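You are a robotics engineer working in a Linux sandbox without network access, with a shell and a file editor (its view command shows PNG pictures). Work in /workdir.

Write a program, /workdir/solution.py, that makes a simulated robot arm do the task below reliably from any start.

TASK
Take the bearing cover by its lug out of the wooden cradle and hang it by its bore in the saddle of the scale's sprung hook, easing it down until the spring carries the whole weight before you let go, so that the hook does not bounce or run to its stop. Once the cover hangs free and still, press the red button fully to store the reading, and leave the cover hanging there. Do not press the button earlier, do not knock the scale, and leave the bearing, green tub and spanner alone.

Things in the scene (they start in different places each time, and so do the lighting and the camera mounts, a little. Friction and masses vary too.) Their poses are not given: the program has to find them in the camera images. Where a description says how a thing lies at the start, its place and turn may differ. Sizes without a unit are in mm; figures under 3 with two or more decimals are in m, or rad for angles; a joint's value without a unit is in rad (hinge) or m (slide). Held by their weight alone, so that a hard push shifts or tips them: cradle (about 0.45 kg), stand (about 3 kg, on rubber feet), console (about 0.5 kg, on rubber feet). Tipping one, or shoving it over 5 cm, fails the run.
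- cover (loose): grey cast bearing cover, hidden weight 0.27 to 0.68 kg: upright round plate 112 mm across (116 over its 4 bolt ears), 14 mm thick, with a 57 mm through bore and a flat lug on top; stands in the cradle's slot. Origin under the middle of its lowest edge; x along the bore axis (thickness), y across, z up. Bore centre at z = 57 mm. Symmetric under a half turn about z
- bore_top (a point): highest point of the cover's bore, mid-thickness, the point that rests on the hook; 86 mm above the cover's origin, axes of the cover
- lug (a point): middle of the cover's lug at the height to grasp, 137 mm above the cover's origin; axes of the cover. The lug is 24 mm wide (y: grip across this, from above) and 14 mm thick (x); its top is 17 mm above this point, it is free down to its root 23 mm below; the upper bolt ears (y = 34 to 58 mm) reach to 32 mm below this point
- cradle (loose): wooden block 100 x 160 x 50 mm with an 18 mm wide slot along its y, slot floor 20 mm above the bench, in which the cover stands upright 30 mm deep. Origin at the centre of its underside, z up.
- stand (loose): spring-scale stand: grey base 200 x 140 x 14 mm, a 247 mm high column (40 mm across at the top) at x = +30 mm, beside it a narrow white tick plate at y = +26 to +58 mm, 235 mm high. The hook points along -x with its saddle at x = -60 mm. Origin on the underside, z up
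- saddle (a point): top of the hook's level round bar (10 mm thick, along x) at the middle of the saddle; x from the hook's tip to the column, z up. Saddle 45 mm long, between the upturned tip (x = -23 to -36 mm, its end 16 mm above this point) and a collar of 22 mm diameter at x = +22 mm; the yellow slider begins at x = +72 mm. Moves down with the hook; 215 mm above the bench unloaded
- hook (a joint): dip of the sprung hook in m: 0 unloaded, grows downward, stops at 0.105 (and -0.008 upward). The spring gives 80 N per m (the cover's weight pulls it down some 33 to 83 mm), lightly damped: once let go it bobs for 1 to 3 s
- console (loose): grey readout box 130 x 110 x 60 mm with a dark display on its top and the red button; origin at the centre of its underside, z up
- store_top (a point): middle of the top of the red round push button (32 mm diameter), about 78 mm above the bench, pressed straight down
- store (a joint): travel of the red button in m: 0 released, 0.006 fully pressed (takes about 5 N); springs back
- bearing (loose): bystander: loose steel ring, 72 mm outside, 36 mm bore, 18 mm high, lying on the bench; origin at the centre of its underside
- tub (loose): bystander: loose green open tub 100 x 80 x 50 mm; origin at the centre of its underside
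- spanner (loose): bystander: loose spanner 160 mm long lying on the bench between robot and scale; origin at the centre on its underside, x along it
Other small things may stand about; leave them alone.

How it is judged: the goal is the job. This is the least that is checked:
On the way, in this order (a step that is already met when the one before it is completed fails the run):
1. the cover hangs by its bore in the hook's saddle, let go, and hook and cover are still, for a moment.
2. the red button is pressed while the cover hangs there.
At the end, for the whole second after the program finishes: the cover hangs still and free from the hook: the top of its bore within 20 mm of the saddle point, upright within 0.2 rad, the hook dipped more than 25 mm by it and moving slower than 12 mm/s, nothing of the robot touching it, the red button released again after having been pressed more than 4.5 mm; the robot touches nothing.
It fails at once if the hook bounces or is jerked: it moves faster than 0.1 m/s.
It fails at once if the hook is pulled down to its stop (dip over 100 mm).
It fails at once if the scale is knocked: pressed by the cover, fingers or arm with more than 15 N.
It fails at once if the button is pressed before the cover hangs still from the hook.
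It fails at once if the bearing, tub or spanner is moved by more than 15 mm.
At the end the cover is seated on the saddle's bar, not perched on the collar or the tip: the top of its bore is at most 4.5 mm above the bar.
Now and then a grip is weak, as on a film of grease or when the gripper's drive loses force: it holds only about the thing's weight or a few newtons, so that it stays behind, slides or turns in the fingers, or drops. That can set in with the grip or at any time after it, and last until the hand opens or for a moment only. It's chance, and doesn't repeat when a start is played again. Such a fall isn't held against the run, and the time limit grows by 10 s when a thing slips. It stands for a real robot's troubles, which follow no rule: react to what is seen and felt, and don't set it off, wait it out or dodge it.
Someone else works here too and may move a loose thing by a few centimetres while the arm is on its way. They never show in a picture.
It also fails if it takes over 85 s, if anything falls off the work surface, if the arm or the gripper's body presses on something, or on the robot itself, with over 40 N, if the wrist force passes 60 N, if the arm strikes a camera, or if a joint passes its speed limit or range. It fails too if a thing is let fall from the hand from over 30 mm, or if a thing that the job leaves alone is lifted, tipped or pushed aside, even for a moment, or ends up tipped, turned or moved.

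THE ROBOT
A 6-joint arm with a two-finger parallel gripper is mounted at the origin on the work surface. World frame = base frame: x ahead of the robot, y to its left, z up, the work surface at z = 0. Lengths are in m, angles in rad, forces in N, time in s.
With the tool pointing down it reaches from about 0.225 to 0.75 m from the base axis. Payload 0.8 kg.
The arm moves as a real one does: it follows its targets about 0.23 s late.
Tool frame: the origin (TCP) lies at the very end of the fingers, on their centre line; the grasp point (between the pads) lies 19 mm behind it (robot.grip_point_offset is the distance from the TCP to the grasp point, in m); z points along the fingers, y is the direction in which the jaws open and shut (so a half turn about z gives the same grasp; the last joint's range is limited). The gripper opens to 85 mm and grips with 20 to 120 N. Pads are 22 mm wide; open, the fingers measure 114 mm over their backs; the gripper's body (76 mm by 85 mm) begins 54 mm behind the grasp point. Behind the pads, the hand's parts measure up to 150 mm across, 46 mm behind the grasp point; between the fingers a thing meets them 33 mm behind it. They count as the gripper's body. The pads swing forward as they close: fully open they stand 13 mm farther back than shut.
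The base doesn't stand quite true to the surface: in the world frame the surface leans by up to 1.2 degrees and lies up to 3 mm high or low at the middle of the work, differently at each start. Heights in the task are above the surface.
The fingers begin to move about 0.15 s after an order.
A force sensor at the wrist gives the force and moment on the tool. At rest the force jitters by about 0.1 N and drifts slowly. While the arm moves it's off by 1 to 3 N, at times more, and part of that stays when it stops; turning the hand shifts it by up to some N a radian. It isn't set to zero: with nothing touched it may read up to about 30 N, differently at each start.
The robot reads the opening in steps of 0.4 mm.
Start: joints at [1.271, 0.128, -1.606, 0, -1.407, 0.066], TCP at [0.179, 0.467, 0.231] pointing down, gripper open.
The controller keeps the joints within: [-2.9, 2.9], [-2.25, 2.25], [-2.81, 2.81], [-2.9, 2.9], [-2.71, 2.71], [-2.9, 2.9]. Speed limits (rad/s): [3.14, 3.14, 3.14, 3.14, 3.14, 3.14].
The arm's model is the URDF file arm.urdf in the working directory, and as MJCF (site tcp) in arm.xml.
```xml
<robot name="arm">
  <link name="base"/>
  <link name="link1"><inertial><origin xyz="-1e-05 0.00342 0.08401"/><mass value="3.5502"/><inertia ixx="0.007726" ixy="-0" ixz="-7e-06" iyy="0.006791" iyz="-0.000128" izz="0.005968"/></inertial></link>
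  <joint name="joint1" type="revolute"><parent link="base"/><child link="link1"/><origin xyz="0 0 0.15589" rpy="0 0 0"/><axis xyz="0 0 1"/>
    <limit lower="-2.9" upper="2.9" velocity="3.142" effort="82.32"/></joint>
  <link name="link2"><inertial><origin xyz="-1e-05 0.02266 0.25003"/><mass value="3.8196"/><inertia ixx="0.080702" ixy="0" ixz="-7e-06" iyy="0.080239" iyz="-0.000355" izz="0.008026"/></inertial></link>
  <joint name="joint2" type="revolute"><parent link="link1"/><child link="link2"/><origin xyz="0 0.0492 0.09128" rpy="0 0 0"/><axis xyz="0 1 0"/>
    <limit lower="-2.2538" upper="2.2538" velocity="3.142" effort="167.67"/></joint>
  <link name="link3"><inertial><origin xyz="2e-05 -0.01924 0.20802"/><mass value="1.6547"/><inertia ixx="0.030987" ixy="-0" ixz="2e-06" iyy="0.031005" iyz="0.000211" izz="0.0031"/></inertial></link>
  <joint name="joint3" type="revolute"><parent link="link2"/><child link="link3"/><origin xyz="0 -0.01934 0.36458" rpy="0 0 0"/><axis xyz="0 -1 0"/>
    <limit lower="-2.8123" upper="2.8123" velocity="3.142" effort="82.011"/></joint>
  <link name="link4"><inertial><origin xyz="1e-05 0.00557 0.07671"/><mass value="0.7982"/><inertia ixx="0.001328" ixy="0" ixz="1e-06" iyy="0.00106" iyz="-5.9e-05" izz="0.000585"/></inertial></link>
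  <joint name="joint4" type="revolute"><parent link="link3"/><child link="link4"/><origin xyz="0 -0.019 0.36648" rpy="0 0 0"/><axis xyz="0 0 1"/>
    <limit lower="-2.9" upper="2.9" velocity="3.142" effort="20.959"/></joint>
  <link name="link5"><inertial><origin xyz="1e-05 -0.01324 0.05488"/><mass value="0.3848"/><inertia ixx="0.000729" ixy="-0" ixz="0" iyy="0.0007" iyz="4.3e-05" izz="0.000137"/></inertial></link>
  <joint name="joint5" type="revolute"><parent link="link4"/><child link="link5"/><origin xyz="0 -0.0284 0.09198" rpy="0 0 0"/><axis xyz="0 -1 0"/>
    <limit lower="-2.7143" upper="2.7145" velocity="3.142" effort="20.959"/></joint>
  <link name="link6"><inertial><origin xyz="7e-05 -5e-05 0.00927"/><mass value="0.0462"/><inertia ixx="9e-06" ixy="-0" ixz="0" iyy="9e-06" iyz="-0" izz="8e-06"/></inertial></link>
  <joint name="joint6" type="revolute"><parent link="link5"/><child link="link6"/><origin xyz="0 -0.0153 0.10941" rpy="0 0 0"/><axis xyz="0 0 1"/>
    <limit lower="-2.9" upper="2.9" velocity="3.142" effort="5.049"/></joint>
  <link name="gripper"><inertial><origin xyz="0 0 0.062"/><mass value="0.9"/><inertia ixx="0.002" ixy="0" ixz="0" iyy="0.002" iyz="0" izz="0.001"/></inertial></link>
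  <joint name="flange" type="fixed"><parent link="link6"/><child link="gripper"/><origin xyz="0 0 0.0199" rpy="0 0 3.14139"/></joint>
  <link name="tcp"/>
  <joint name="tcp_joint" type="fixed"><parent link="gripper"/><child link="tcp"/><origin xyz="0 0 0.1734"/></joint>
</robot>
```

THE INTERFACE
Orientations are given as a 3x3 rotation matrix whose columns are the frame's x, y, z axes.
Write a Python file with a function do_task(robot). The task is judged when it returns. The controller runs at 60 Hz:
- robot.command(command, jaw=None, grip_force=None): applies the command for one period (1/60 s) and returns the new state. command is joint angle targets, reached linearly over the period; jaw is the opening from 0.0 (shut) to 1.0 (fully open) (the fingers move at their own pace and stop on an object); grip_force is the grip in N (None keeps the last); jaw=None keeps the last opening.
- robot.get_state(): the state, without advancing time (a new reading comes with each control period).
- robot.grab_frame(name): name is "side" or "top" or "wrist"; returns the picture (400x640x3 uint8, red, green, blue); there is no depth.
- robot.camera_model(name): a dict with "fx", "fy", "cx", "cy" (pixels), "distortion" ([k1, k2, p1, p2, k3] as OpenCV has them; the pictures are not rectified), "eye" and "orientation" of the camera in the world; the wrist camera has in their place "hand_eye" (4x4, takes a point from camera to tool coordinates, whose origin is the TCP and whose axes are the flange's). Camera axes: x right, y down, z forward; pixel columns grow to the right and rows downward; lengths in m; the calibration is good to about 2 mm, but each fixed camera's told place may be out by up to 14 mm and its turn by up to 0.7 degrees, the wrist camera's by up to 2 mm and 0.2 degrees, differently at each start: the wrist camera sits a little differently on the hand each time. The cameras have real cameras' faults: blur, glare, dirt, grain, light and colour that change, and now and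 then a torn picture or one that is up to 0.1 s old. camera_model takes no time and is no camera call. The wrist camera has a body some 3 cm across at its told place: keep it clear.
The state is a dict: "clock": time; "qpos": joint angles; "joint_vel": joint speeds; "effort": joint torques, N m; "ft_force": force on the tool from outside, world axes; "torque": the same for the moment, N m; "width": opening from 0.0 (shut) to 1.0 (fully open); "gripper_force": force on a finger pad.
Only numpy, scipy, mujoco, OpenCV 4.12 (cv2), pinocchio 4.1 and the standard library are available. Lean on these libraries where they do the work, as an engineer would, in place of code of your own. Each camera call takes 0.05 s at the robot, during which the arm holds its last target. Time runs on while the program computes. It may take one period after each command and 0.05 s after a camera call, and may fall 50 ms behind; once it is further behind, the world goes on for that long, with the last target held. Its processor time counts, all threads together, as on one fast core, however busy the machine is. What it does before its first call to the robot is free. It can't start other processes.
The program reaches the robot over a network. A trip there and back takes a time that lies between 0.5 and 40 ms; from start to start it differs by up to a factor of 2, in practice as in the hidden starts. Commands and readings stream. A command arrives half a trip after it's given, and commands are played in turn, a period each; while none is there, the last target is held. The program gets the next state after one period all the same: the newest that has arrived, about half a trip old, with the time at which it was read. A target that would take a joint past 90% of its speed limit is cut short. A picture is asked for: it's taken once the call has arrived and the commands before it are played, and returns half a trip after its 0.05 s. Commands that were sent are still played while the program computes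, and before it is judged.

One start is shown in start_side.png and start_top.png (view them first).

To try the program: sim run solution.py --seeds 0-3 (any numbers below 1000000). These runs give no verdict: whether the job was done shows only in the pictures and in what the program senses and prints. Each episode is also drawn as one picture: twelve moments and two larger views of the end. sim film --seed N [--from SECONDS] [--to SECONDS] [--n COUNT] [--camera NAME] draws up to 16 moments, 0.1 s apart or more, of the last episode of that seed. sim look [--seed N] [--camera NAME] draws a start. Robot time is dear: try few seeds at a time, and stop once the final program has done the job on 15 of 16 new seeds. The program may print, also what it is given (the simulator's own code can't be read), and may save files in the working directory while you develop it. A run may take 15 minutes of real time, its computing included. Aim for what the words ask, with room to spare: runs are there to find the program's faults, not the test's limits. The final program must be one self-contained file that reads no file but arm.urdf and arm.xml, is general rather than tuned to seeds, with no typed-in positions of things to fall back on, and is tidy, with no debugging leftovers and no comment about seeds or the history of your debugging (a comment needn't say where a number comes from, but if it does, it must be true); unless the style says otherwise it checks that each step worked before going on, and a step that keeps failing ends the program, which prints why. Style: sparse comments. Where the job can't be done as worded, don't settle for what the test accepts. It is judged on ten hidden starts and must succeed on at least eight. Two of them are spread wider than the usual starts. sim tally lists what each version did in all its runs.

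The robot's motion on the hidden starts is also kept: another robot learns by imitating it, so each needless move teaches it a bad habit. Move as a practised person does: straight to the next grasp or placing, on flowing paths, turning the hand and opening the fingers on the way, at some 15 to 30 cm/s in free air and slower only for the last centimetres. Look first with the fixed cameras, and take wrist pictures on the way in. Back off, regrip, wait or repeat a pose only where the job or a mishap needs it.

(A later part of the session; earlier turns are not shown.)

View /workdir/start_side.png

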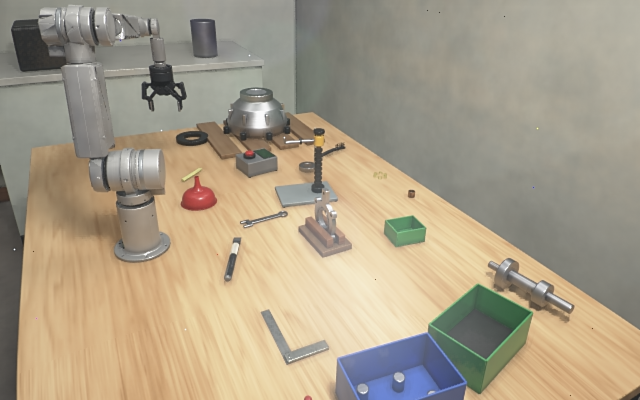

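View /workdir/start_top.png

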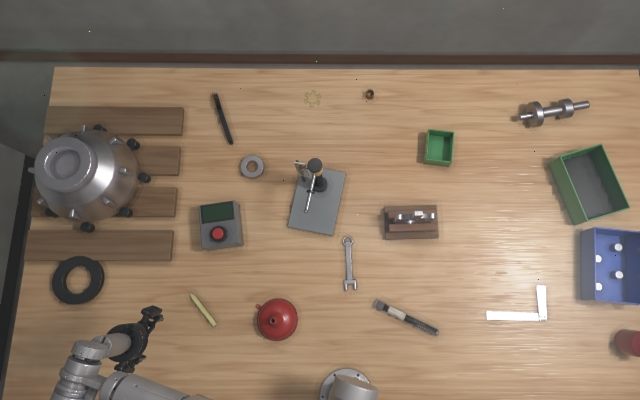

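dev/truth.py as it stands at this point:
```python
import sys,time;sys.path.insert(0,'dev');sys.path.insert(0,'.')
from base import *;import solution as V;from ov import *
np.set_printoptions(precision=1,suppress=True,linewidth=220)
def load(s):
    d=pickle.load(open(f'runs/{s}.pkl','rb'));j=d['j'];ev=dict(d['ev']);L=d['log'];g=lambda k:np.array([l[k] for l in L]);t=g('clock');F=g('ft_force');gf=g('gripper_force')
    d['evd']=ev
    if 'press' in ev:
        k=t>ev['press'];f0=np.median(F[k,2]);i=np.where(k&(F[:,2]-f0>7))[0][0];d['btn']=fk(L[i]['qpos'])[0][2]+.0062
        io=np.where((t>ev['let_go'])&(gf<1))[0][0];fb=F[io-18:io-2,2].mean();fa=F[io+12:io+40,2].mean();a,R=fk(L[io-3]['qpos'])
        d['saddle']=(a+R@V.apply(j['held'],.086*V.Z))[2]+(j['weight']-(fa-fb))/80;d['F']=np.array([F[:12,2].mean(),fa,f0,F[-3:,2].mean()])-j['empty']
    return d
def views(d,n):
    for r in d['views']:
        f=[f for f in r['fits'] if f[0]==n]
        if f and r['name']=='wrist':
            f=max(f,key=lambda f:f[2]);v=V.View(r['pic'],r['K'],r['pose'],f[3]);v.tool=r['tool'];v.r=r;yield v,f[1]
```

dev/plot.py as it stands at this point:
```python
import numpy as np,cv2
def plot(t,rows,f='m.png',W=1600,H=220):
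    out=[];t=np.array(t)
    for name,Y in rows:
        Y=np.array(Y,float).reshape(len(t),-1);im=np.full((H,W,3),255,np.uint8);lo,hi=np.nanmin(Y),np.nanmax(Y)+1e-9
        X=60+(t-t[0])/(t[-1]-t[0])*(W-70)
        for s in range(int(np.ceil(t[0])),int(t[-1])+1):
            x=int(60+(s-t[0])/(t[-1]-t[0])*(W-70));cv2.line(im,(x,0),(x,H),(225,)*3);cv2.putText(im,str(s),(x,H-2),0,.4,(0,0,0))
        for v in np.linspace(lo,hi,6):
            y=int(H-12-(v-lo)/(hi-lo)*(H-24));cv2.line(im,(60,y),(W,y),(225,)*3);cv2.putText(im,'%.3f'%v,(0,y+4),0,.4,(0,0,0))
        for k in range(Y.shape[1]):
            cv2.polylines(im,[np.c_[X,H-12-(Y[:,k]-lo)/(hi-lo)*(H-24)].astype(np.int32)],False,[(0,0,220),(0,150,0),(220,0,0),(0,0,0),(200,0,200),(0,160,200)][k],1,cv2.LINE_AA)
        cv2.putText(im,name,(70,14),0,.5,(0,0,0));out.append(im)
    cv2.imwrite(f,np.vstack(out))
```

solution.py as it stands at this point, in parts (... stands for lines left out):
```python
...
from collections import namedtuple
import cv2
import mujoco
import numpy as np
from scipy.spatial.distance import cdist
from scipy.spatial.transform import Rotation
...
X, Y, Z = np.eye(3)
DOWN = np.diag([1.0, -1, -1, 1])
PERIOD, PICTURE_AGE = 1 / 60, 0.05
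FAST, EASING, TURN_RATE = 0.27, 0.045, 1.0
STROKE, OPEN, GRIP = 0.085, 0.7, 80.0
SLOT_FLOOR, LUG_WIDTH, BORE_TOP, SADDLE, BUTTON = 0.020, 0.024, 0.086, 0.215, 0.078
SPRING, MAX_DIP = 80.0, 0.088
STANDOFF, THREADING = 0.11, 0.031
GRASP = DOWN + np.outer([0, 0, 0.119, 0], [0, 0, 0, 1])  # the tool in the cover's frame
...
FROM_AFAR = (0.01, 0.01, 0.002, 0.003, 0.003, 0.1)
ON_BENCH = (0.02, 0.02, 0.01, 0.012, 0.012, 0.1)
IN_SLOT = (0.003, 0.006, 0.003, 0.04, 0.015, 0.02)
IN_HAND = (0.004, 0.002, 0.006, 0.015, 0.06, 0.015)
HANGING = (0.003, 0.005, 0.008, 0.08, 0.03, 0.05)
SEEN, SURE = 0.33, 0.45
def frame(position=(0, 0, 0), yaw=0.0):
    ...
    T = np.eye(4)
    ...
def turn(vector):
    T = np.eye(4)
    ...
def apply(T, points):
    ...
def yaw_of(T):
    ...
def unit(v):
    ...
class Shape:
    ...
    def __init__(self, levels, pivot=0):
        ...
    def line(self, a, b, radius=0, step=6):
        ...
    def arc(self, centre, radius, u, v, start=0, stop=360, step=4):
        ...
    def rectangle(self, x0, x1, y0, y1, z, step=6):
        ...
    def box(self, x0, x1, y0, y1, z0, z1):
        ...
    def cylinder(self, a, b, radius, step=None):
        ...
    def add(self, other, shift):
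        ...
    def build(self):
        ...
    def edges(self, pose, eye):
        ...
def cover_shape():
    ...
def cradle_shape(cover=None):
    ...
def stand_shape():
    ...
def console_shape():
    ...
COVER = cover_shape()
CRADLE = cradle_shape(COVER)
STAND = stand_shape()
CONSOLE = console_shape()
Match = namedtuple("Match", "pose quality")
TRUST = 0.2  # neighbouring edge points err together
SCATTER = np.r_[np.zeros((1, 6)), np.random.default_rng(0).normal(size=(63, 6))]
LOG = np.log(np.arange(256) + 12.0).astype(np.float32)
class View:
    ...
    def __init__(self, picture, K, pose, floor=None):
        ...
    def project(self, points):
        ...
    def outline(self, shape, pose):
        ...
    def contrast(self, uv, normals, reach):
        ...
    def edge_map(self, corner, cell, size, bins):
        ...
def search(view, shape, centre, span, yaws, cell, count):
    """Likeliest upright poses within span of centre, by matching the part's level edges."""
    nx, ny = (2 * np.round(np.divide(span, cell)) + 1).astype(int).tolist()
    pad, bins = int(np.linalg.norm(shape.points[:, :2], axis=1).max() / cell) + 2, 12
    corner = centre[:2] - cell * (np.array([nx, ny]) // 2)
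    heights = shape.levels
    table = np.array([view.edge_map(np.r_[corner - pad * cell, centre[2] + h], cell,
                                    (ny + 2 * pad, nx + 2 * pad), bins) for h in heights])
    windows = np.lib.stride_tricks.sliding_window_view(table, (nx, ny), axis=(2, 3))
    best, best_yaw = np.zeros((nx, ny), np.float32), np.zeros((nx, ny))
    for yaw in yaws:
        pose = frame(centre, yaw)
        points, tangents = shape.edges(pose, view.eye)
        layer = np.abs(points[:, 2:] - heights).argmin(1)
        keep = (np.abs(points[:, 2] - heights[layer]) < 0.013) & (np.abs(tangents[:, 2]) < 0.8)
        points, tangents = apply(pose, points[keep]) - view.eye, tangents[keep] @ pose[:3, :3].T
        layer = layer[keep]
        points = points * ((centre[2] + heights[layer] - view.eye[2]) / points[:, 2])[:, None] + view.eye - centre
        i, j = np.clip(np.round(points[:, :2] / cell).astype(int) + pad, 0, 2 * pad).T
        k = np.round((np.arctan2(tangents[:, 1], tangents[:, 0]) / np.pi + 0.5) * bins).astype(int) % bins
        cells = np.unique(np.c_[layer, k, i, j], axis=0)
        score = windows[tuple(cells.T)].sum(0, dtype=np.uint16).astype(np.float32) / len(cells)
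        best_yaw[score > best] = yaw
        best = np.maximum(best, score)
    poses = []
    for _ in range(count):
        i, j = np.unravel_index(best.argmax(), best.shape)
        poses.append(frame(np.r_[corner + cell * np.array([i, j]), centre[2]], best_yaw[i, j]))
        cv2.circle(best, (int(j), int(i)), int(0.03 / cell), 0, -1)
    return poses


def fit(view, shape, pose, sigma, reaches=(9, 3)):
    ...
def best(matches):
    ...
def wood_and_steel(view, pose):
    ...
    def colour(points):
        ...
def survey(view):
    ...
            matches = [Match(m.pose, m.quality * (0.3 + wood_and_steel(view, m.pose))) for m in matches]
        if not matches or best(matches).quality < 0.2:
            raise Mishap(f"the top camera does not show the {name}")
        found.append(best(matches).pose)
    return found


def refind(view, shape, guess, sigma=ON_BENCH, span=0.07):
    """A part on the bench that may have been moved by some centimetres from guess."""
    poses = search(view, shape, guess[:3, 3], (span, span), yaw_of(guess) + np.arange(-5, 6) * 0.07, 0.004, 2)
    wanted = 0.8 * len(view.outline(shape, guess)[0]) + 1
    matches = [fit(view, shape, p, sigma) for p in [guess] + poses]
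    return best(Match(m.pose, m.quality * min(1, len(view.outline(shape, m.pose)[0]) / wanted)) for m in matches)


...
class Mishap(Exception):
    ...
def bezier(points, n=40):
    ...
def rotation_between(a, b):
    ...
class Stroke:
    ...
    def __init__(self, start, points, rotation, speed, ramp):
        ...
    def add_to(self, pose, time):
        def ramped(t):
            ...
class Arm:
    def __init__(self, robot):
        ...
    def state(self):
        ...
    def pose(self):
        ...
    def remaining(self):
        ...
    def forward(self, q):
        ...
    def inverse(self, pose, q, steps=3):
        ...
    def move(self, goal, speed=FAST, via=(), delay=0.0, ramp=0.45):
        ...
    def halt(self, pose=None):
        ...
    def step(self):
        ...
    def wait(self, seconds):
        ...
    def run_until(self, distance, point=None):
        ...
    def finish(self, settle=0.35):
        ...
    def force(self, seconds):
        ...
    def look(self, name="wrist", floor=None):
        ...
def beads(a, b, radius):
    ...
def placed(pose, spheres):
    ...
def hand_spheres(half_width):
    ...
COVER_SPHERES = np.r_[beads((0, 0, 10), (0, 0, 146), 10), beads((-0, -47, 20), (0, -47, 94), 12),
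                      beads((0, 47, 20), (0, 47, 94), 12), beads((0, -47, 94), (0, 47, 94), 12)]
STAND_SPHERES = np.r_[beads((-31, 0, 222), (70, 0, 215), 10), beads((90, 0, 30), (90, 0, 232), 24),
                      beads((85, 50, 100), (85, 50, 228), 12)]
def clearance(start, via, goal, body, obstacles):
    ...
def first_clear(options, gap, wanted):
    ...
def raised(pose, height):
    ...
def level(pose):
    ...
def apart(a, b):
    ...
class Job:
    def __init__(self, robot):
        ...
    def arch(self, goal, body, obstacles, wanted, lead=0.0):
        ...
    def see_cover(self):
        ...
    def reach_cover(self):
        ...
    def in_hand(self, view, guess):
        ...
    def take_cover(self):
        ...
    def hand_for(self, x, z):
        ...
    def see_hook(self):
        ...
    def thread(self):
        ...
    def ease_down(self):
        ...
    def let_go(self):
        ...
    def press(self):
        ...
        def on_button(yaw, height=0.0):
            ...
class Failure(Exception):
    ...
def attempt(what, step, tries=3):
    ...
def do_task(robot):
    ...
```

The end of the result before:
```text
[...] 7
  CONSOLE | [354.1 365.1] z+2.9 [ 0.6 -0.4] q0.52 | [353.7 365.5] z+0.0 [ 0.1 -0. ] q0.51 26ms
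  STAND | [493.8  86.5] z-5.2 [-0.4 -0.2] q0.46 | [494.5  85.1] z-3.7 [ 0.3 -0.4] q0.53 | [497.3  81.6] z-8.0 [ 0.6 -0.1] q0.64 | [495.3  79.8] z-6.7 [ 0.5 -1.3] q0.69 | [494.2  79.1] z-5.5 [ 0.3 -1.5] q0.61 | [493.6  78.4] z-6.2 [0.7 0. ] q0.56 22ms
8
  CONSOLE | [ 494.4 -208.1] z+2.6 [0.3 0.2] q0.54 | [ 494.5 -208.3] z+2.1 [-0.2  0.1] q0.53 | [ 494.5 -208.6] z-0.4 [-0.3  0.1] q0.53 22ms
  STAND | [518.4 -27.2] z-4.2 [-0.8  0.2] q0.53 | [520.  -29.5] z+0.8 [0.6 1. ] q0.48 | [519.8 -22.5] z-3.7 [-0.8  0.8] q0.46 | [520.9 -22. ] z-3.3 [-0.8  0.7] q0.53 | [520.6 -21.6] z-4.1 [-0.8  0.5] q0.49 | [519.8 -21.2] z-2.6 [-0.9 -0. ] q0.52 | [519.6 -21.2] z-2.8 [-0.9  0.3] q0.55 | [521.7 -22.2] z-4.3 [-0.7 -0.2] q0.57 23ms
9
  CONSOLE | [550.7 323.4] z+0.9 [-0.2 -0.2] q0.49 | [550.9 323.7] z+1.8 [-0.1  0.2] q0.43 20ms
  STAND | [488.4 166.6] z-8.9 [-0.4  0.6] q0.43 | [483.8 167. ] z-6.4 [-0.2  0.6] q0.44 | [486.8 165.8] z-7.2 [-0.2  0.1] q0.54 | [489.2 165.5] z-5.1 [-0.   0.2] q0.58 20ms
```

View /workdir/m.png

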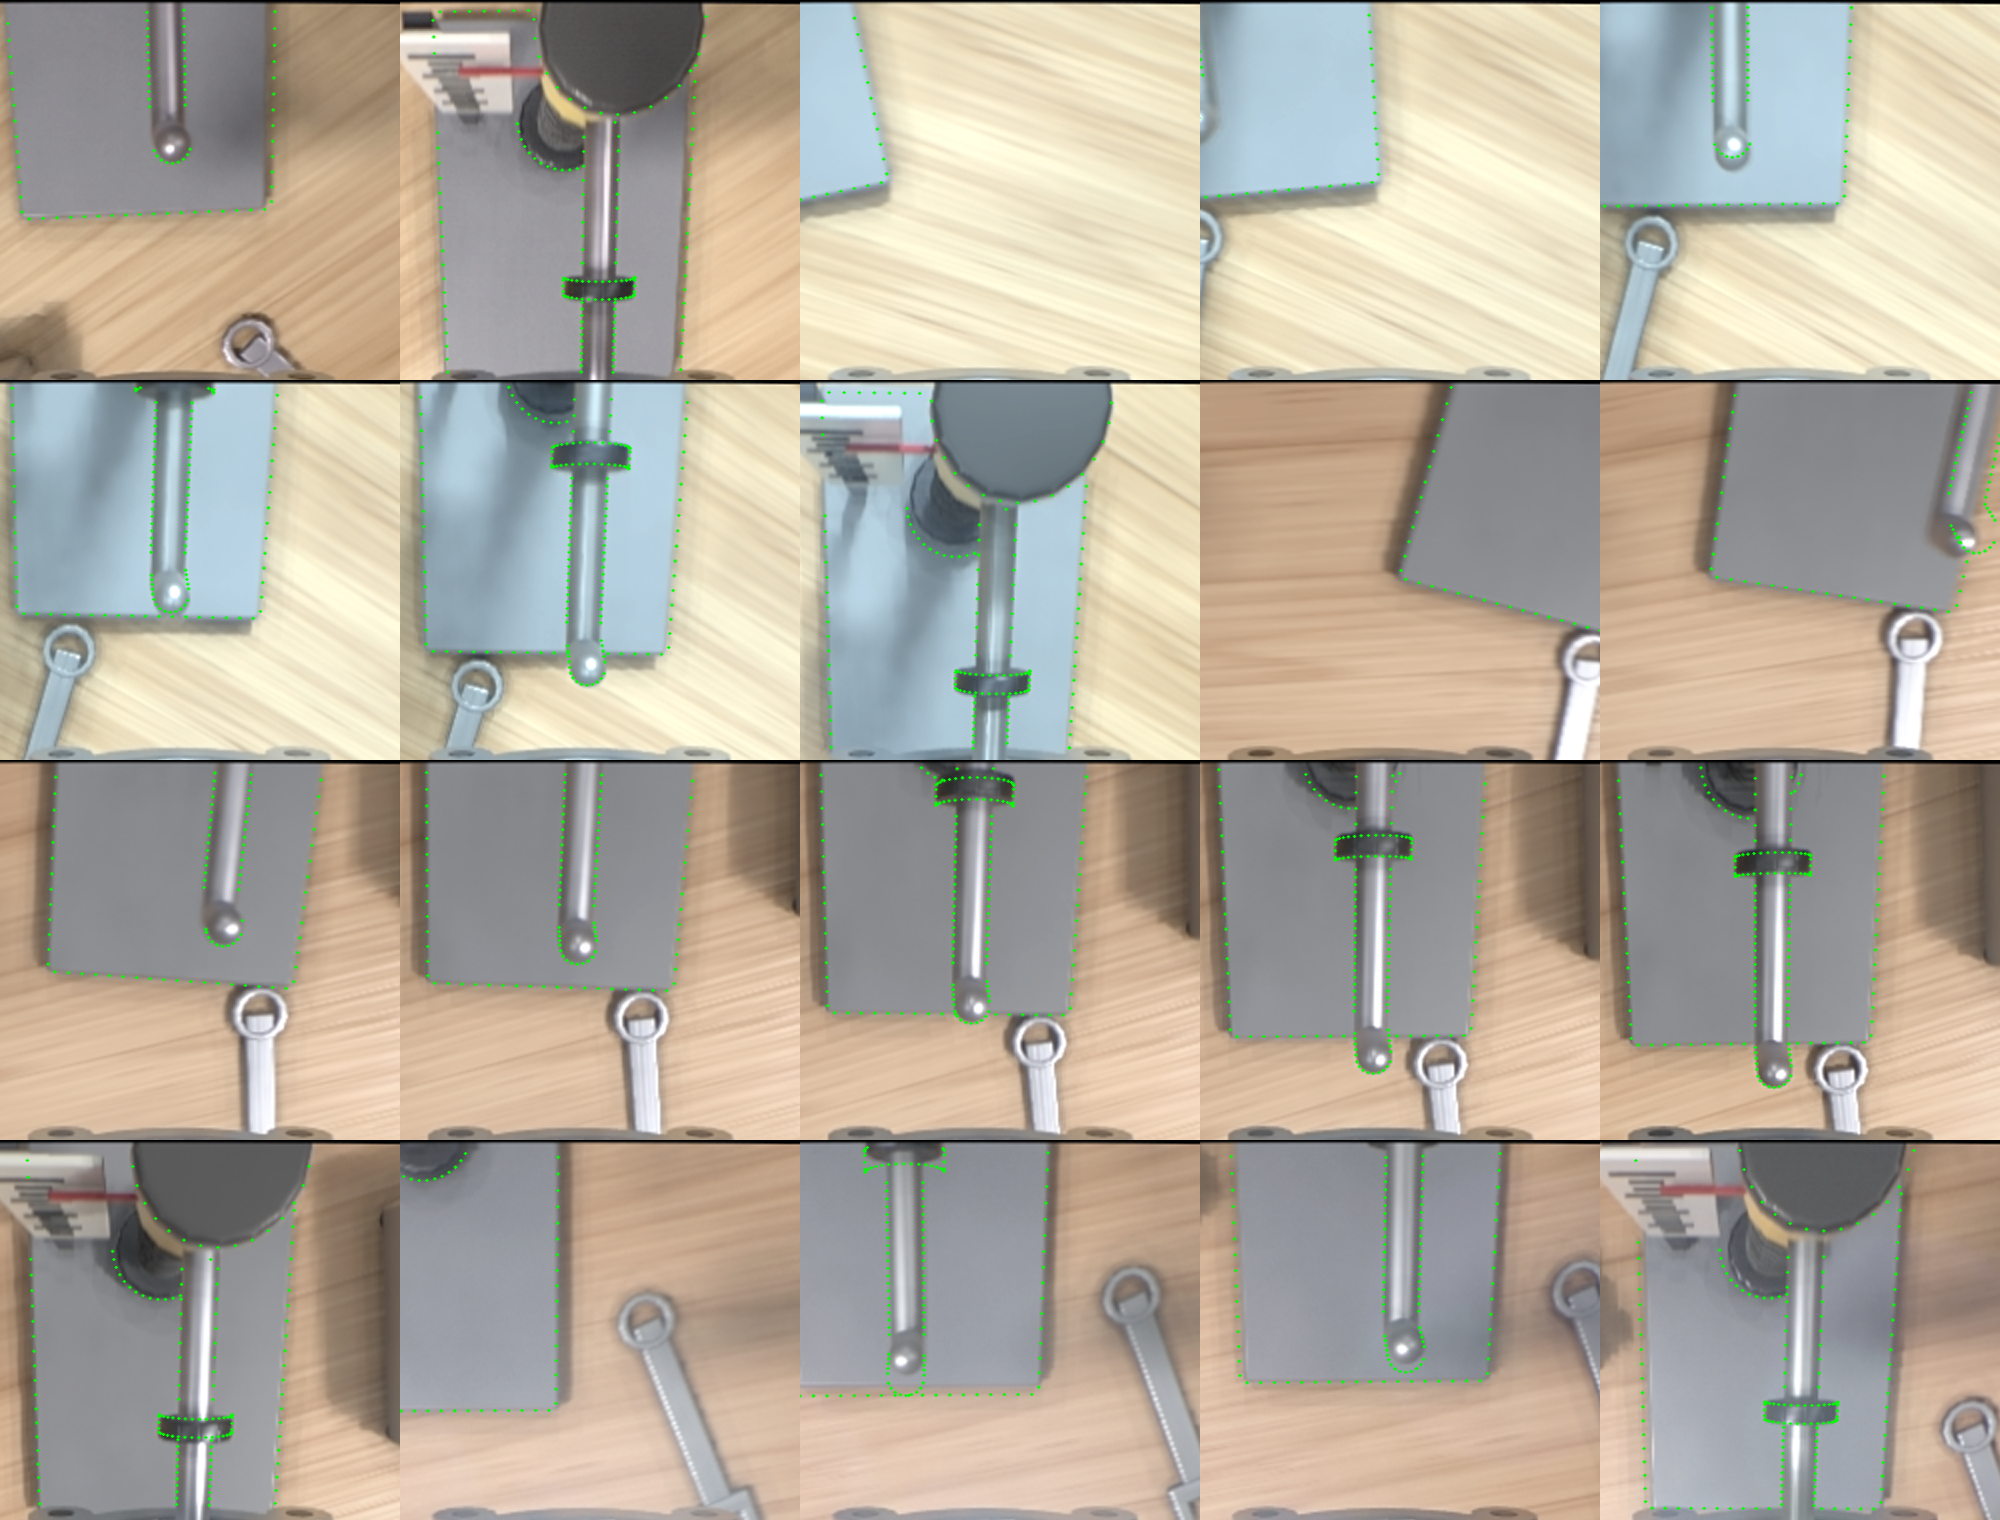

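```bash
cd /workdir; cat > dev/c4.py <<'E'
from truth import *
flat=lambda p:V.frame((*p[:2,3],0),V.yaw_of(p))
WOOD=V.cradle_shape();WOOD.geoms.append('<body pos="0 0 .02">%s</body>'%''.join(V.COVER.geoms));WOOD.build();WOOD.levels=WOOD.levels[:2]
for s in(1,2,3,5,6,7,8,9):
    d=load(s);print(s);top=max([f for f in d['views'][0]['fits'] if f[0]=='CRADLE'],key=lambda f:f[2])[1]
    for v,p in list(views(d,'CRADLE'))[:3]:
        g=flat(top)@V.frame((.02,-.025,0),.1);o=''
        t=time.process_time();w=V.refind(v,WOOD,g,(.02,.02,.006,.012,.012,.1));t1=time.process_time()
        c=V.best(V.fit(v,V.COVER,w.pose@V.frame((0,y,.02)),V.IN_SLOT) for y in(-.009,0,.009));t2=time.process_time()
        c2=V.refind(v,V.COVER,V.frame((0,0,.02))@g,(.01,.01,.006,.03,.02,.1));t3=time.process_time()
        for m,h in((w,0),(c,.137),(c2,.137)):o+=' | %s %s q%.2f'%(V.apply(m.pose,h*V.Z)*1e3,Rot.from_matrix(m.pose[:3,:3]).as_euler('xyz')*100,m.quality)
        print(o,(np.linalg.inv(w.pose)@c.pose)[:3,3]*1e3,np.diff([t,t1,t2,t3])*1e3)
E
python dev/c4.py
```

```text
1
 | [ 541.5 -243.9   -4.5] [ 0.2  0.6 79.3] q0.59 | [ 541.1 -241.6  152.7] [ 2.  -0.1 78.4] q0.52 | [ 562.6 -174.5  158.9] [-1.7  1.2 70.7] q0.27 [ 1.4  4.8 20.2] [24.4 17.3 27. ]
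 | [ 540.5 -242.6   -4.2] [-0.1  0.3 79.7] q0.57 | [ 540.  -240.4  153. ] [ 0.6  0.1 78.7] q0.58 | [ 540.2 -239.9  154.1] [ 1.1  0.2 78.4] q0.59 [ 1.1  2.7 20.2] [22.3 13.  19. ]
2
 | [554.7 284.   -0.6] [  0.1   0.1 -42. ] q0.23 | [554.5 283.  156. ] [  0.9  -0.6 -42.4] q0.44 | [554.4 283.  156. ] [  0.8  -0.7 -42.4] q0.31 [ 1.   0.1 19.7] [16.9  8.7 17.1]
 | [556.9 283.5  -1.9] [ -0.    0.2 -42. ] q0.25 | [553.  283.9 156.2] [  1.1   0.  -41.9] q0.30 | [553.  284.  156.7] [  1.3  -1.1 -42.3] q0.30 [-3.9  0.3 21.1] [15.2 11.8 18.3]
 | [553.  285.4  -1.4] [ -0.1   0.4 -41.3] q0.67 | [552.4 284.2 155.9] [  1.1  -0.4 -41.9] q0.59 | [609.8 275.2 149.2] [ -0.4   3.5 -40.9] q0.34 [ 0.3  0.2 20.3] [15.9 11.7 18.9]
3
 | [ 389.5 -240.4   -2.7] [ -0.1  -0.2 -11.5] q0.42 | [ 386.8 -240.3  150.6] [  0.2  -0.1 -11.9] q0.45 | [ 377.6 -234.7  160.5] [ 1.2  1.  12.4] q0.23 [-2.6  0.1 16.4] [16.4 11.7 18.8]
 | [ 390.7 -236.1   -3.3] [  0.1  -0.  -11.3] q0.45 | [ 388.2 -240.1  154.2] [  1.9  -0.5 -12.3] q0.41 | [ 390.2 -234.5  157.5] [-1.8  1.4 -9.1] q0.27 [-1.4 -1.6 20.5] [15.3 11.9 19. ]
5
 | [ 388.7 -320.7    1.7] [ 0.1 -0.3 -7.7] q0.45 | [ 388.3 -313.9  157. ] [-0.8  1.3 -8. ] q0.42 | [ 418.3 -285.1  161.4] [-0.1  1.  -5. ] q0.37 [-2.6  5.7 18.4] [16.5 12.1 19.2]
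 | [ 389.7 -313.9   -0.1] [ 0.  -0.1 -3. ] q0.37 | [ 388.5 -315.8  154.8] [-2.7 -0.7 -5.5] q0.41 | [ 446.1 -300.9  154.9] [ -0.3  -1.3 -14.3] q0.28 [-0.4 -5.7 18. ] [16.2 12.5 19.1]
 | [ 362.4 -311.4   -2.6] [-0.  -0.  -7.4] q0.44 | [ 363.7 -302.8  154.4] [-1.2  0.  -6.3] q0.17 | [ 447.1 -303.3  151.9] [ -0.8  -0.2 -14.9] q0.30 [ 0.7  7.  20.1] [14.1 11.  19. ]
6
 | [506.5 363.8   1.7] [  0.1  -0.3 -14.4] q0.36 | [507.3 355.4 159.6] [  2.1   0.5 -14.7] q0.38 | [502.4 378.  153.3] [ -0.3  -3.6 -11.4] q0.36 [ 1.3 -5.3 20.9] [16.3 12.  19.4]
 | [506.1 367.4   8. ] [ -0.   -0.2 -13.5] q0.40 | [506.  358.7 161. ] [ -0.8   0.9 -14.4] q0.41 | [512.7 378.  155.3] [ -1.1   1.5 -16.3] q0.33 [-0.2 -9.8 16. ] [16.7 11.6 19.1]
 | [503.7 366.4   4.2] [  0.3   0.2 -12.5] q0.45 | [503.8 358.9 158.8] [ -0.4   1.7 -13.1] q0.43 | [503.2 358.6 157.1] [ -0.4   1.6 -13.2] q0.43 [-1.4 -7.9 17.7] [16.7 12.  19.2]
7
 | [ 248.8 -448.8    0.2] [-0.1  0.  -3.5] q0.27 | [ 248.5 -457.7  157.2] [-0.1  0.  -3.5] q0.00 | [ 320.8 -435.3  155.6] [ -0.    0.3 -25.1] q0.19 [-0. -9. 20.] [13.6  0.7 12.2]
 | [ 303.1 -455.4   -1. ] [-0.   0.   3.5] q0.20 | [ 303.4 -464.3  156. ] [-0.   0.   3.5] q0.00 | [ 244.7 -498.   157. ] [0.  0.  9.4] q0.00 [ 0. -9. 20.] [11.4  0.7  7.5]
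8
 | [469.7 350.2  -2.9] [ 0.3 -0.6 60.3] q0.61 | [473.3 345.5 152.6] [ 1.2 -0.5 59.7] q0.46 | [473.3 345.7 152.9] [ 1.2 -0.6 59.6] q0.47 [ 1.1 -4.2 18.5] [17.1 12.2 18.4]
 | [467.3 355.4   3. ] [ 0.  -0.5 60.7] q0.58 | [470.8 350.1 158.4] [-2.1 -0.6 60.7] q0.47 | [465.8 357.3 157.9] [-2.1 -0.4 53.4] q0.26 [ 0.6 -9.3 18.4] [14.9 12.  19.4]
 | [467.4 355.6   3.5] [ 0.2 -0.1 60.7] q0.54 | [470.7 350.2 158.5] [-2.1 -0.5 60.5] q0.43 | [469.6 352.7 156.8] [ 0.4  0.7 59.4] q0.28 [ 0.4 -9.2 18.1] [15.  11.9 19.1]
9
 | [ 584.6 -322.    -0.7] [  0.   -0.  -20.2] q0.16 | [ 581.2 -321.4  156.1] [ -2.8  -0.8 -21.1] q0.23 | [ 579.9 -310.7  154. ] [ -1.6  -0.7 -20. ] q0.41 [-2.4 -3.9 19.9] [16.9 12.4 18.1]
 | [ 577.8 -311.8   -4.9] [  0.1  -0.  -18.2] q0.31 | [ 578.6 -309.7  153.2] [ -1.4  -0.8 -19.1] q0.41 | [ 579.5 -309.5  155. ] [ -0.8  -0.6 -19.5] q0.42 [ 1.6  0.4 21.1] [15.5 12.  19.3]
 | [ 578.2 -310.4   -1. ] [ -0.1   0.1 -18. ] q0.31 | [ 579.3 -309.4  155.4] [ -0.7  -0.8 -19.4] q0.44 | [ 635.8 -334.5  155.9] [  0.3   0.3 -14.2] q0.14 [ 2.   0.2 19.4] [15.7 11.9 18.5]
```

```bash
cd /workdir; python - <<'E'
s=open('solution.py').read()
a=s.index('        keep = (np.abs(points[:, 2] - heights[layer])');b=s.index('        i, j = np.clip(')
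s=s[:a]+'''        keep = np.abs(points[:, 2] - heights[layer]) < 0.013
        layer = layer[keep]
        rays = apply(pose, np.array([points, points + 1e-3 * tangents])[:, keep]) - view.eye
        points, ahead = rays * ((centre[2] + heights[layer] - view.eye[2]) / rays[..., 2])[..., None] + view.eye - centre
        tangents = ahead - points
'''+s[b:]
s=s.replace("def refind(view, shape, guess, sigma=ON_BENCH, span=0.07):","def refind(view, shape, guess, sigma=ON_BENCH, span=0.07, cell=0.004):").replace("* 0.07, 0.004, 2)","* 0.07, cell, 2)")
open('solution.py','w').write(s)
E
cat > dev/c4.py <<'E'
from truth import *
flat=lambda p:V.frame((*p[:2,3],0),V.yaw_of(p))
V.COVER.levels=np.array([.075,.1,.125,.15]);rng=np.random.default_rng(0);tot=np.zeros(3);n=0;T=np.zeros(3)
for s in(1,2,3,5,6,7,8,9):
    d=load(s);vs=list(views(d,'CRADLE'))[:3];print(s)
    for v,p in vs:
      ref=V.best(V.fit(v,V.COVER,vs[-1][1]@V.frame((0,y,.02)),V.IN_SLOT) for y in(-.009,0,.009));o='%.2f'%ref.quality
      for k in range(4):
        g=flat(vs[-1][1])@V.frame((*rng.uniform(-.04,.04,2),0),rng.uniform(-.15,.15));o+=' |'
        t=time.process_time();w=V.refind(v,V.CRADLE,g,(.02,.02,.006,.012,.012,.1))
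        c=V.best(V.fit(v,V.COVER,w.pose@V.frame((0,y,.02)),V.IN_SLOT) for y in(-.008,0,.008));t1=time.process_time()
        c2=V.refind(v,V.COVER,V.frame((0,0,.02))@g,(.01,.01,.006,.03,.02,.1),cell=.003);t2=time.process_time()
        c3=V.refind(v,V.COVER,V.frame((0,0,.02))@g,(.01,.01,.006,.03,.02,.1));t3=time.process_time();T+=np.diff([t,t1,t2,t3]);n+=1
        for i,m in enumerate((c,c2,c3)):e=np.linalg.norm(V.apply(m.pose,V.COVER.pivot)-V.apply(ref.pose,V.COVER.pivot));o+=' %.0f:%.2f'%(e*1e3,m.quality);tot[i]+=e>.006
      print(o)
print(tot,n,T/n*1e3)
E
python dev/c4.py
```

```text
1
0.51 | 3:0.51 1:0.51 71:0.26 | 3:0.51 1:0.51 1:0.52 | 3:0.51 1:0.52 1:0.52 | 4:0.51 1:0.51 70:0.27
0.59 | 1:0.58 0:0.58 55:0.25 | 1:0.58 0:0.59 0:0.59 | 0:0.59 0:0.58 0:0.58 | 1:0.58 0:0.58 0:0.58
2
0.44 | 0:0.44 11:0.48 11:0.45 | 0:0.44 0:0.30 11:0.36 | 0:0.44 11:0.46 5:0.31 | 0:0.44 11:0.36 11:0.45
0.30 | 0:0.30 3:0.30 1:0.30 | 0:0.30 1:0.30 1:0.30 | 0:0.30 2:0.30 8:0.31 | 0:0.30 48:0.29 48:0.29
0.58 | 0:0.59 0:0.59 0:0.58 | 0:0.59 0:0.59 0:0.59 | 0:0.59 0:0.59 0:0.59 | 0:0.59 0:0.59 0:0.59
3
0.49 | 1:0.47 1:0.48 20:0.26 | 4:0.45 45:0.32 23:0.27 | 0:0.49 24:0.29 41:0.24 | 0:0.49 3:0.45 28:0.26
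0.54 | 0:0.53 0:0.52 8:0.40 | 0:0.53 1:0.48 1:0.52 | 0:0.53 1:0.50 0:0.53 | 0:0.53 0:0.51 0:0.51
5
0.45 | 3:0.49 8:0.45 38:0.33 | 12:0.43 47:0.38 33:0.24 | 14:0.44 45:0.39 47:0.38 | 3:0.50 47:0.38 29:0.32
0.58 | 0:0.59 2:0.53 6:0.47 | 0:0.59 55:0.34 57:0.34 | 2:0.58 55:0.34 61:0.29 | 0:0.59 9:0.35 1:0.57
0.59 | 1:0.58 8:0.46 2:0.52 | 0:0.59 3:0.48 1:0.59 | 0:0.59 58:0.32 8:0.46 | 8:0.41 3:0.51 2:0.53
6
0.29 | 4:0.39 29:0.34 29:0.34 | 4:0.39 13:0.26 44:0.26 | 5:0.39 21:0.36 18:0.34 | 4:0.38 18:0.35 25:0.34
0.43 | 1:0.43 27:0.47 27:0.47 | 1:0.43 1:0.42 1:0.42 | 40:0.41 41:0.46 1:0.42 | 1:0.43 2:0.42 44:0.42
0.43 | 1:0.44 2:0.44 3:0.43 | 0:0.43 2:0.43 2:0.44 | 0:0.43 2:0.43 20:0.22 | 1:0.44 3:0.43 2:0.43
7
0.52 | 1:0.53 11:0.48 8:0.48 | 2:0.55 14:0.26 14:0.24 | 2:0.56 11:0.47 37:0.34 | 1:0.53 49:0.27 13:0.26
0.56 | 1:0.55 0:0.56 0:0.57 | 1:0.57 0:0.56 0:0.55 | 1:0.55 0:0.52 1:0.51 | 1:0.56 0:0.56 0:0.52
8
0.46 | 3:0.44 0:0.47 47:0.32 | 2:0.44 0:0.46 47:0.47 | 2:0.46 1:0.46 19:0.49 | 3:0.44 0:0.46 17:0.49
0.54 | 4:0.50 1:0.55 0:0.54 | 5:0.50 1:0.56 1:0.54 | 4:0.49 1:0.55 1:0.55 | 29:0.30 1:0.55 20:0.28
0.53 | 1:0.53 1:0.54 0:0.50 | 1:0.54 1:0.54 0:0.53 | 0:0.53 1:0.55 1:0.54 | 1:0.53 1:0.54 1:0.54
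9
0.40 | 4:0.39 26:0.25 1:0.39 | 1:0.41 1:0.40 2:0.39 | 4:0.39 0:0.41 2:0.39 | 4:0.39 0:0.41 2:0.39
0.42 | 1:0.42 1:0.42 0:0.42 | 4:0.41 1:0.42 1:0.42 | 1:0.42 0:0.42 1:0.42 | 4:0.41 1:0.42 0:0.42
0.43 | 0:0.43 0:0.44 1:0.36 | 0:0.43 0:0.44 0:0.44 | 0:0.43 0:0.43 0:0.44 | 0:0.43 0:0.44 0:0.44
[ 5. 26. 36.] 84 [77.7 39.8 38.8]
```

```bash
cd /workdir; cat > dev/c5.py <<'E'
from truth import *
import cProfile,pstats
d=load(8);v,p=list(views(d,'CRADLE'))[1];g=V.frame((*p[:2,3],0),V.yaw_of(p))
def f():
    for i in range(20):
        w=V.refind(v,V.CRADLE,g);c=V.best(V.fit(v,V.COVER,w.pose@V.frame((0,y,.02)),V.IN_SLOT) for y in(-.008,0,.008))
t=time.process_time();f();print((time.process_time()-t)/20,len(V.CRADLE.points),len(v.outline(V.CRADLE,g)[0]))
cProfile.run('f()','/tmp/p');pstats.Stats('/tmp/p').sort_stats('tottime').print_stats(12)
E
python dev/c5.py|cut -c1-150;OPENBLAS_NUM_THREADS=1 python dev/c5.py | head -1
```

```text
0.10665824700000001 518 322
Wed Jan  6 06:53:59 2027    /tmp/p

         241764 function calls in 1.172 seconds

   Ordered by: internal time
   List reduced from 166 to 12 due to restriction <12>

   ncalls  tottime  percall  cumtime  percall filename:lineno(function)
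      120    0.307    0.003    0.797    0.007 /workdir/solution.py:277(fit)
     4400    0.078    0.000    0.078    0.000 {method 'reduce' of 'numpy.ufunc' objects}
      540    0.073    0.000    0.073    0.000 {built-in method mujoco._functions.mj_multiRay}
      720    0.048    0.000    0.048    0.000 {remap}
       20    0.047    0.002    0.329    0.016 /workdir/solution.py:244(search)
      960    0.046    0.000    0.097    0.000 /workdir/solution.py:224(<genexpr>)
      220    0.035    0.000    0.035    0.000 {method 'sort' of 'numpy.ndarray' objects}
      540    0.032    0.000    0.202    0.000 /workdir/solution.py:107(edges)
       80    0.031    0.000    0.031    0.000 {blur}
      240    0.026    0.000    0.171    0.001 /workdir/solution.py:220(contrast)
      520    0.024    0.000    0.024    0.000 {method 'argmax' of 'numpy.ndarray' objects}


0.0602642299 518 322
```

```bash
cd /workdir; cat > dev/c6.py <<'E'
from truth import *
from plot import plot
rows=[]
for s in(1,2,5,7,8,9):
    d=load(s);vs=[(v,p) for v,p in views(d,'COVER') if v.r['t']>d['evd']['let_go']];U=[];c=vs[0][1];q=[]
    for v,p in vs:
        m=V.fit(v,V.COVER,c,(.005,.006,.01,.1,.06,.06),(12,3));c=m.pose;U.append(v.project(V.apply(c,np.array([[0,0,.154],[0,.047,.093]]))).ravel());q.append(m.quality)
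    rows.append((str(s),np.array(U)-np.mean(U[-8:],0)));print(s,np.array(q)*100)
plot(np.arange(16)*.1,rows,W=900)
E
python dev/c6.py
```

View /workdir/m.png

```text
1 [51.6 51.  49.6 50.3 50.5 51.6 51.9 50.7 52.9 51.9 50.8 50.7 51.7 51.6 52.2 49.3]
2 [44.8 46.6 49.7 51.1 51.3 50.4 50.3 50.8 51.3 50.8 51.9 50.5 50.4 50.4 50.6 50.7]
5 [51.7 53.1 53.  52.4 52.3 52.4 53.3 53.3 52.5 53.5 53.5 54.  53.7 53.2 53.  53.6]
7 [22.5 22.4 27.  43.3 46.6 47.7 46.2 46.8 46.9 47.  47.8 45.9 46.9 47.  47.3 47.1]
8 [46.4 56.2 55.1 53.5 55.  56.4 56.4 55.5 55.1 54.8 55.3 55.5 55.3 54.6 55.8 55.5]
9 [53.2 54.  51.  52.4 54.5 55.1 52.5 52.1 51.7 54.9 51.8 52.4 52.  55.1 54.8 52. ]
```

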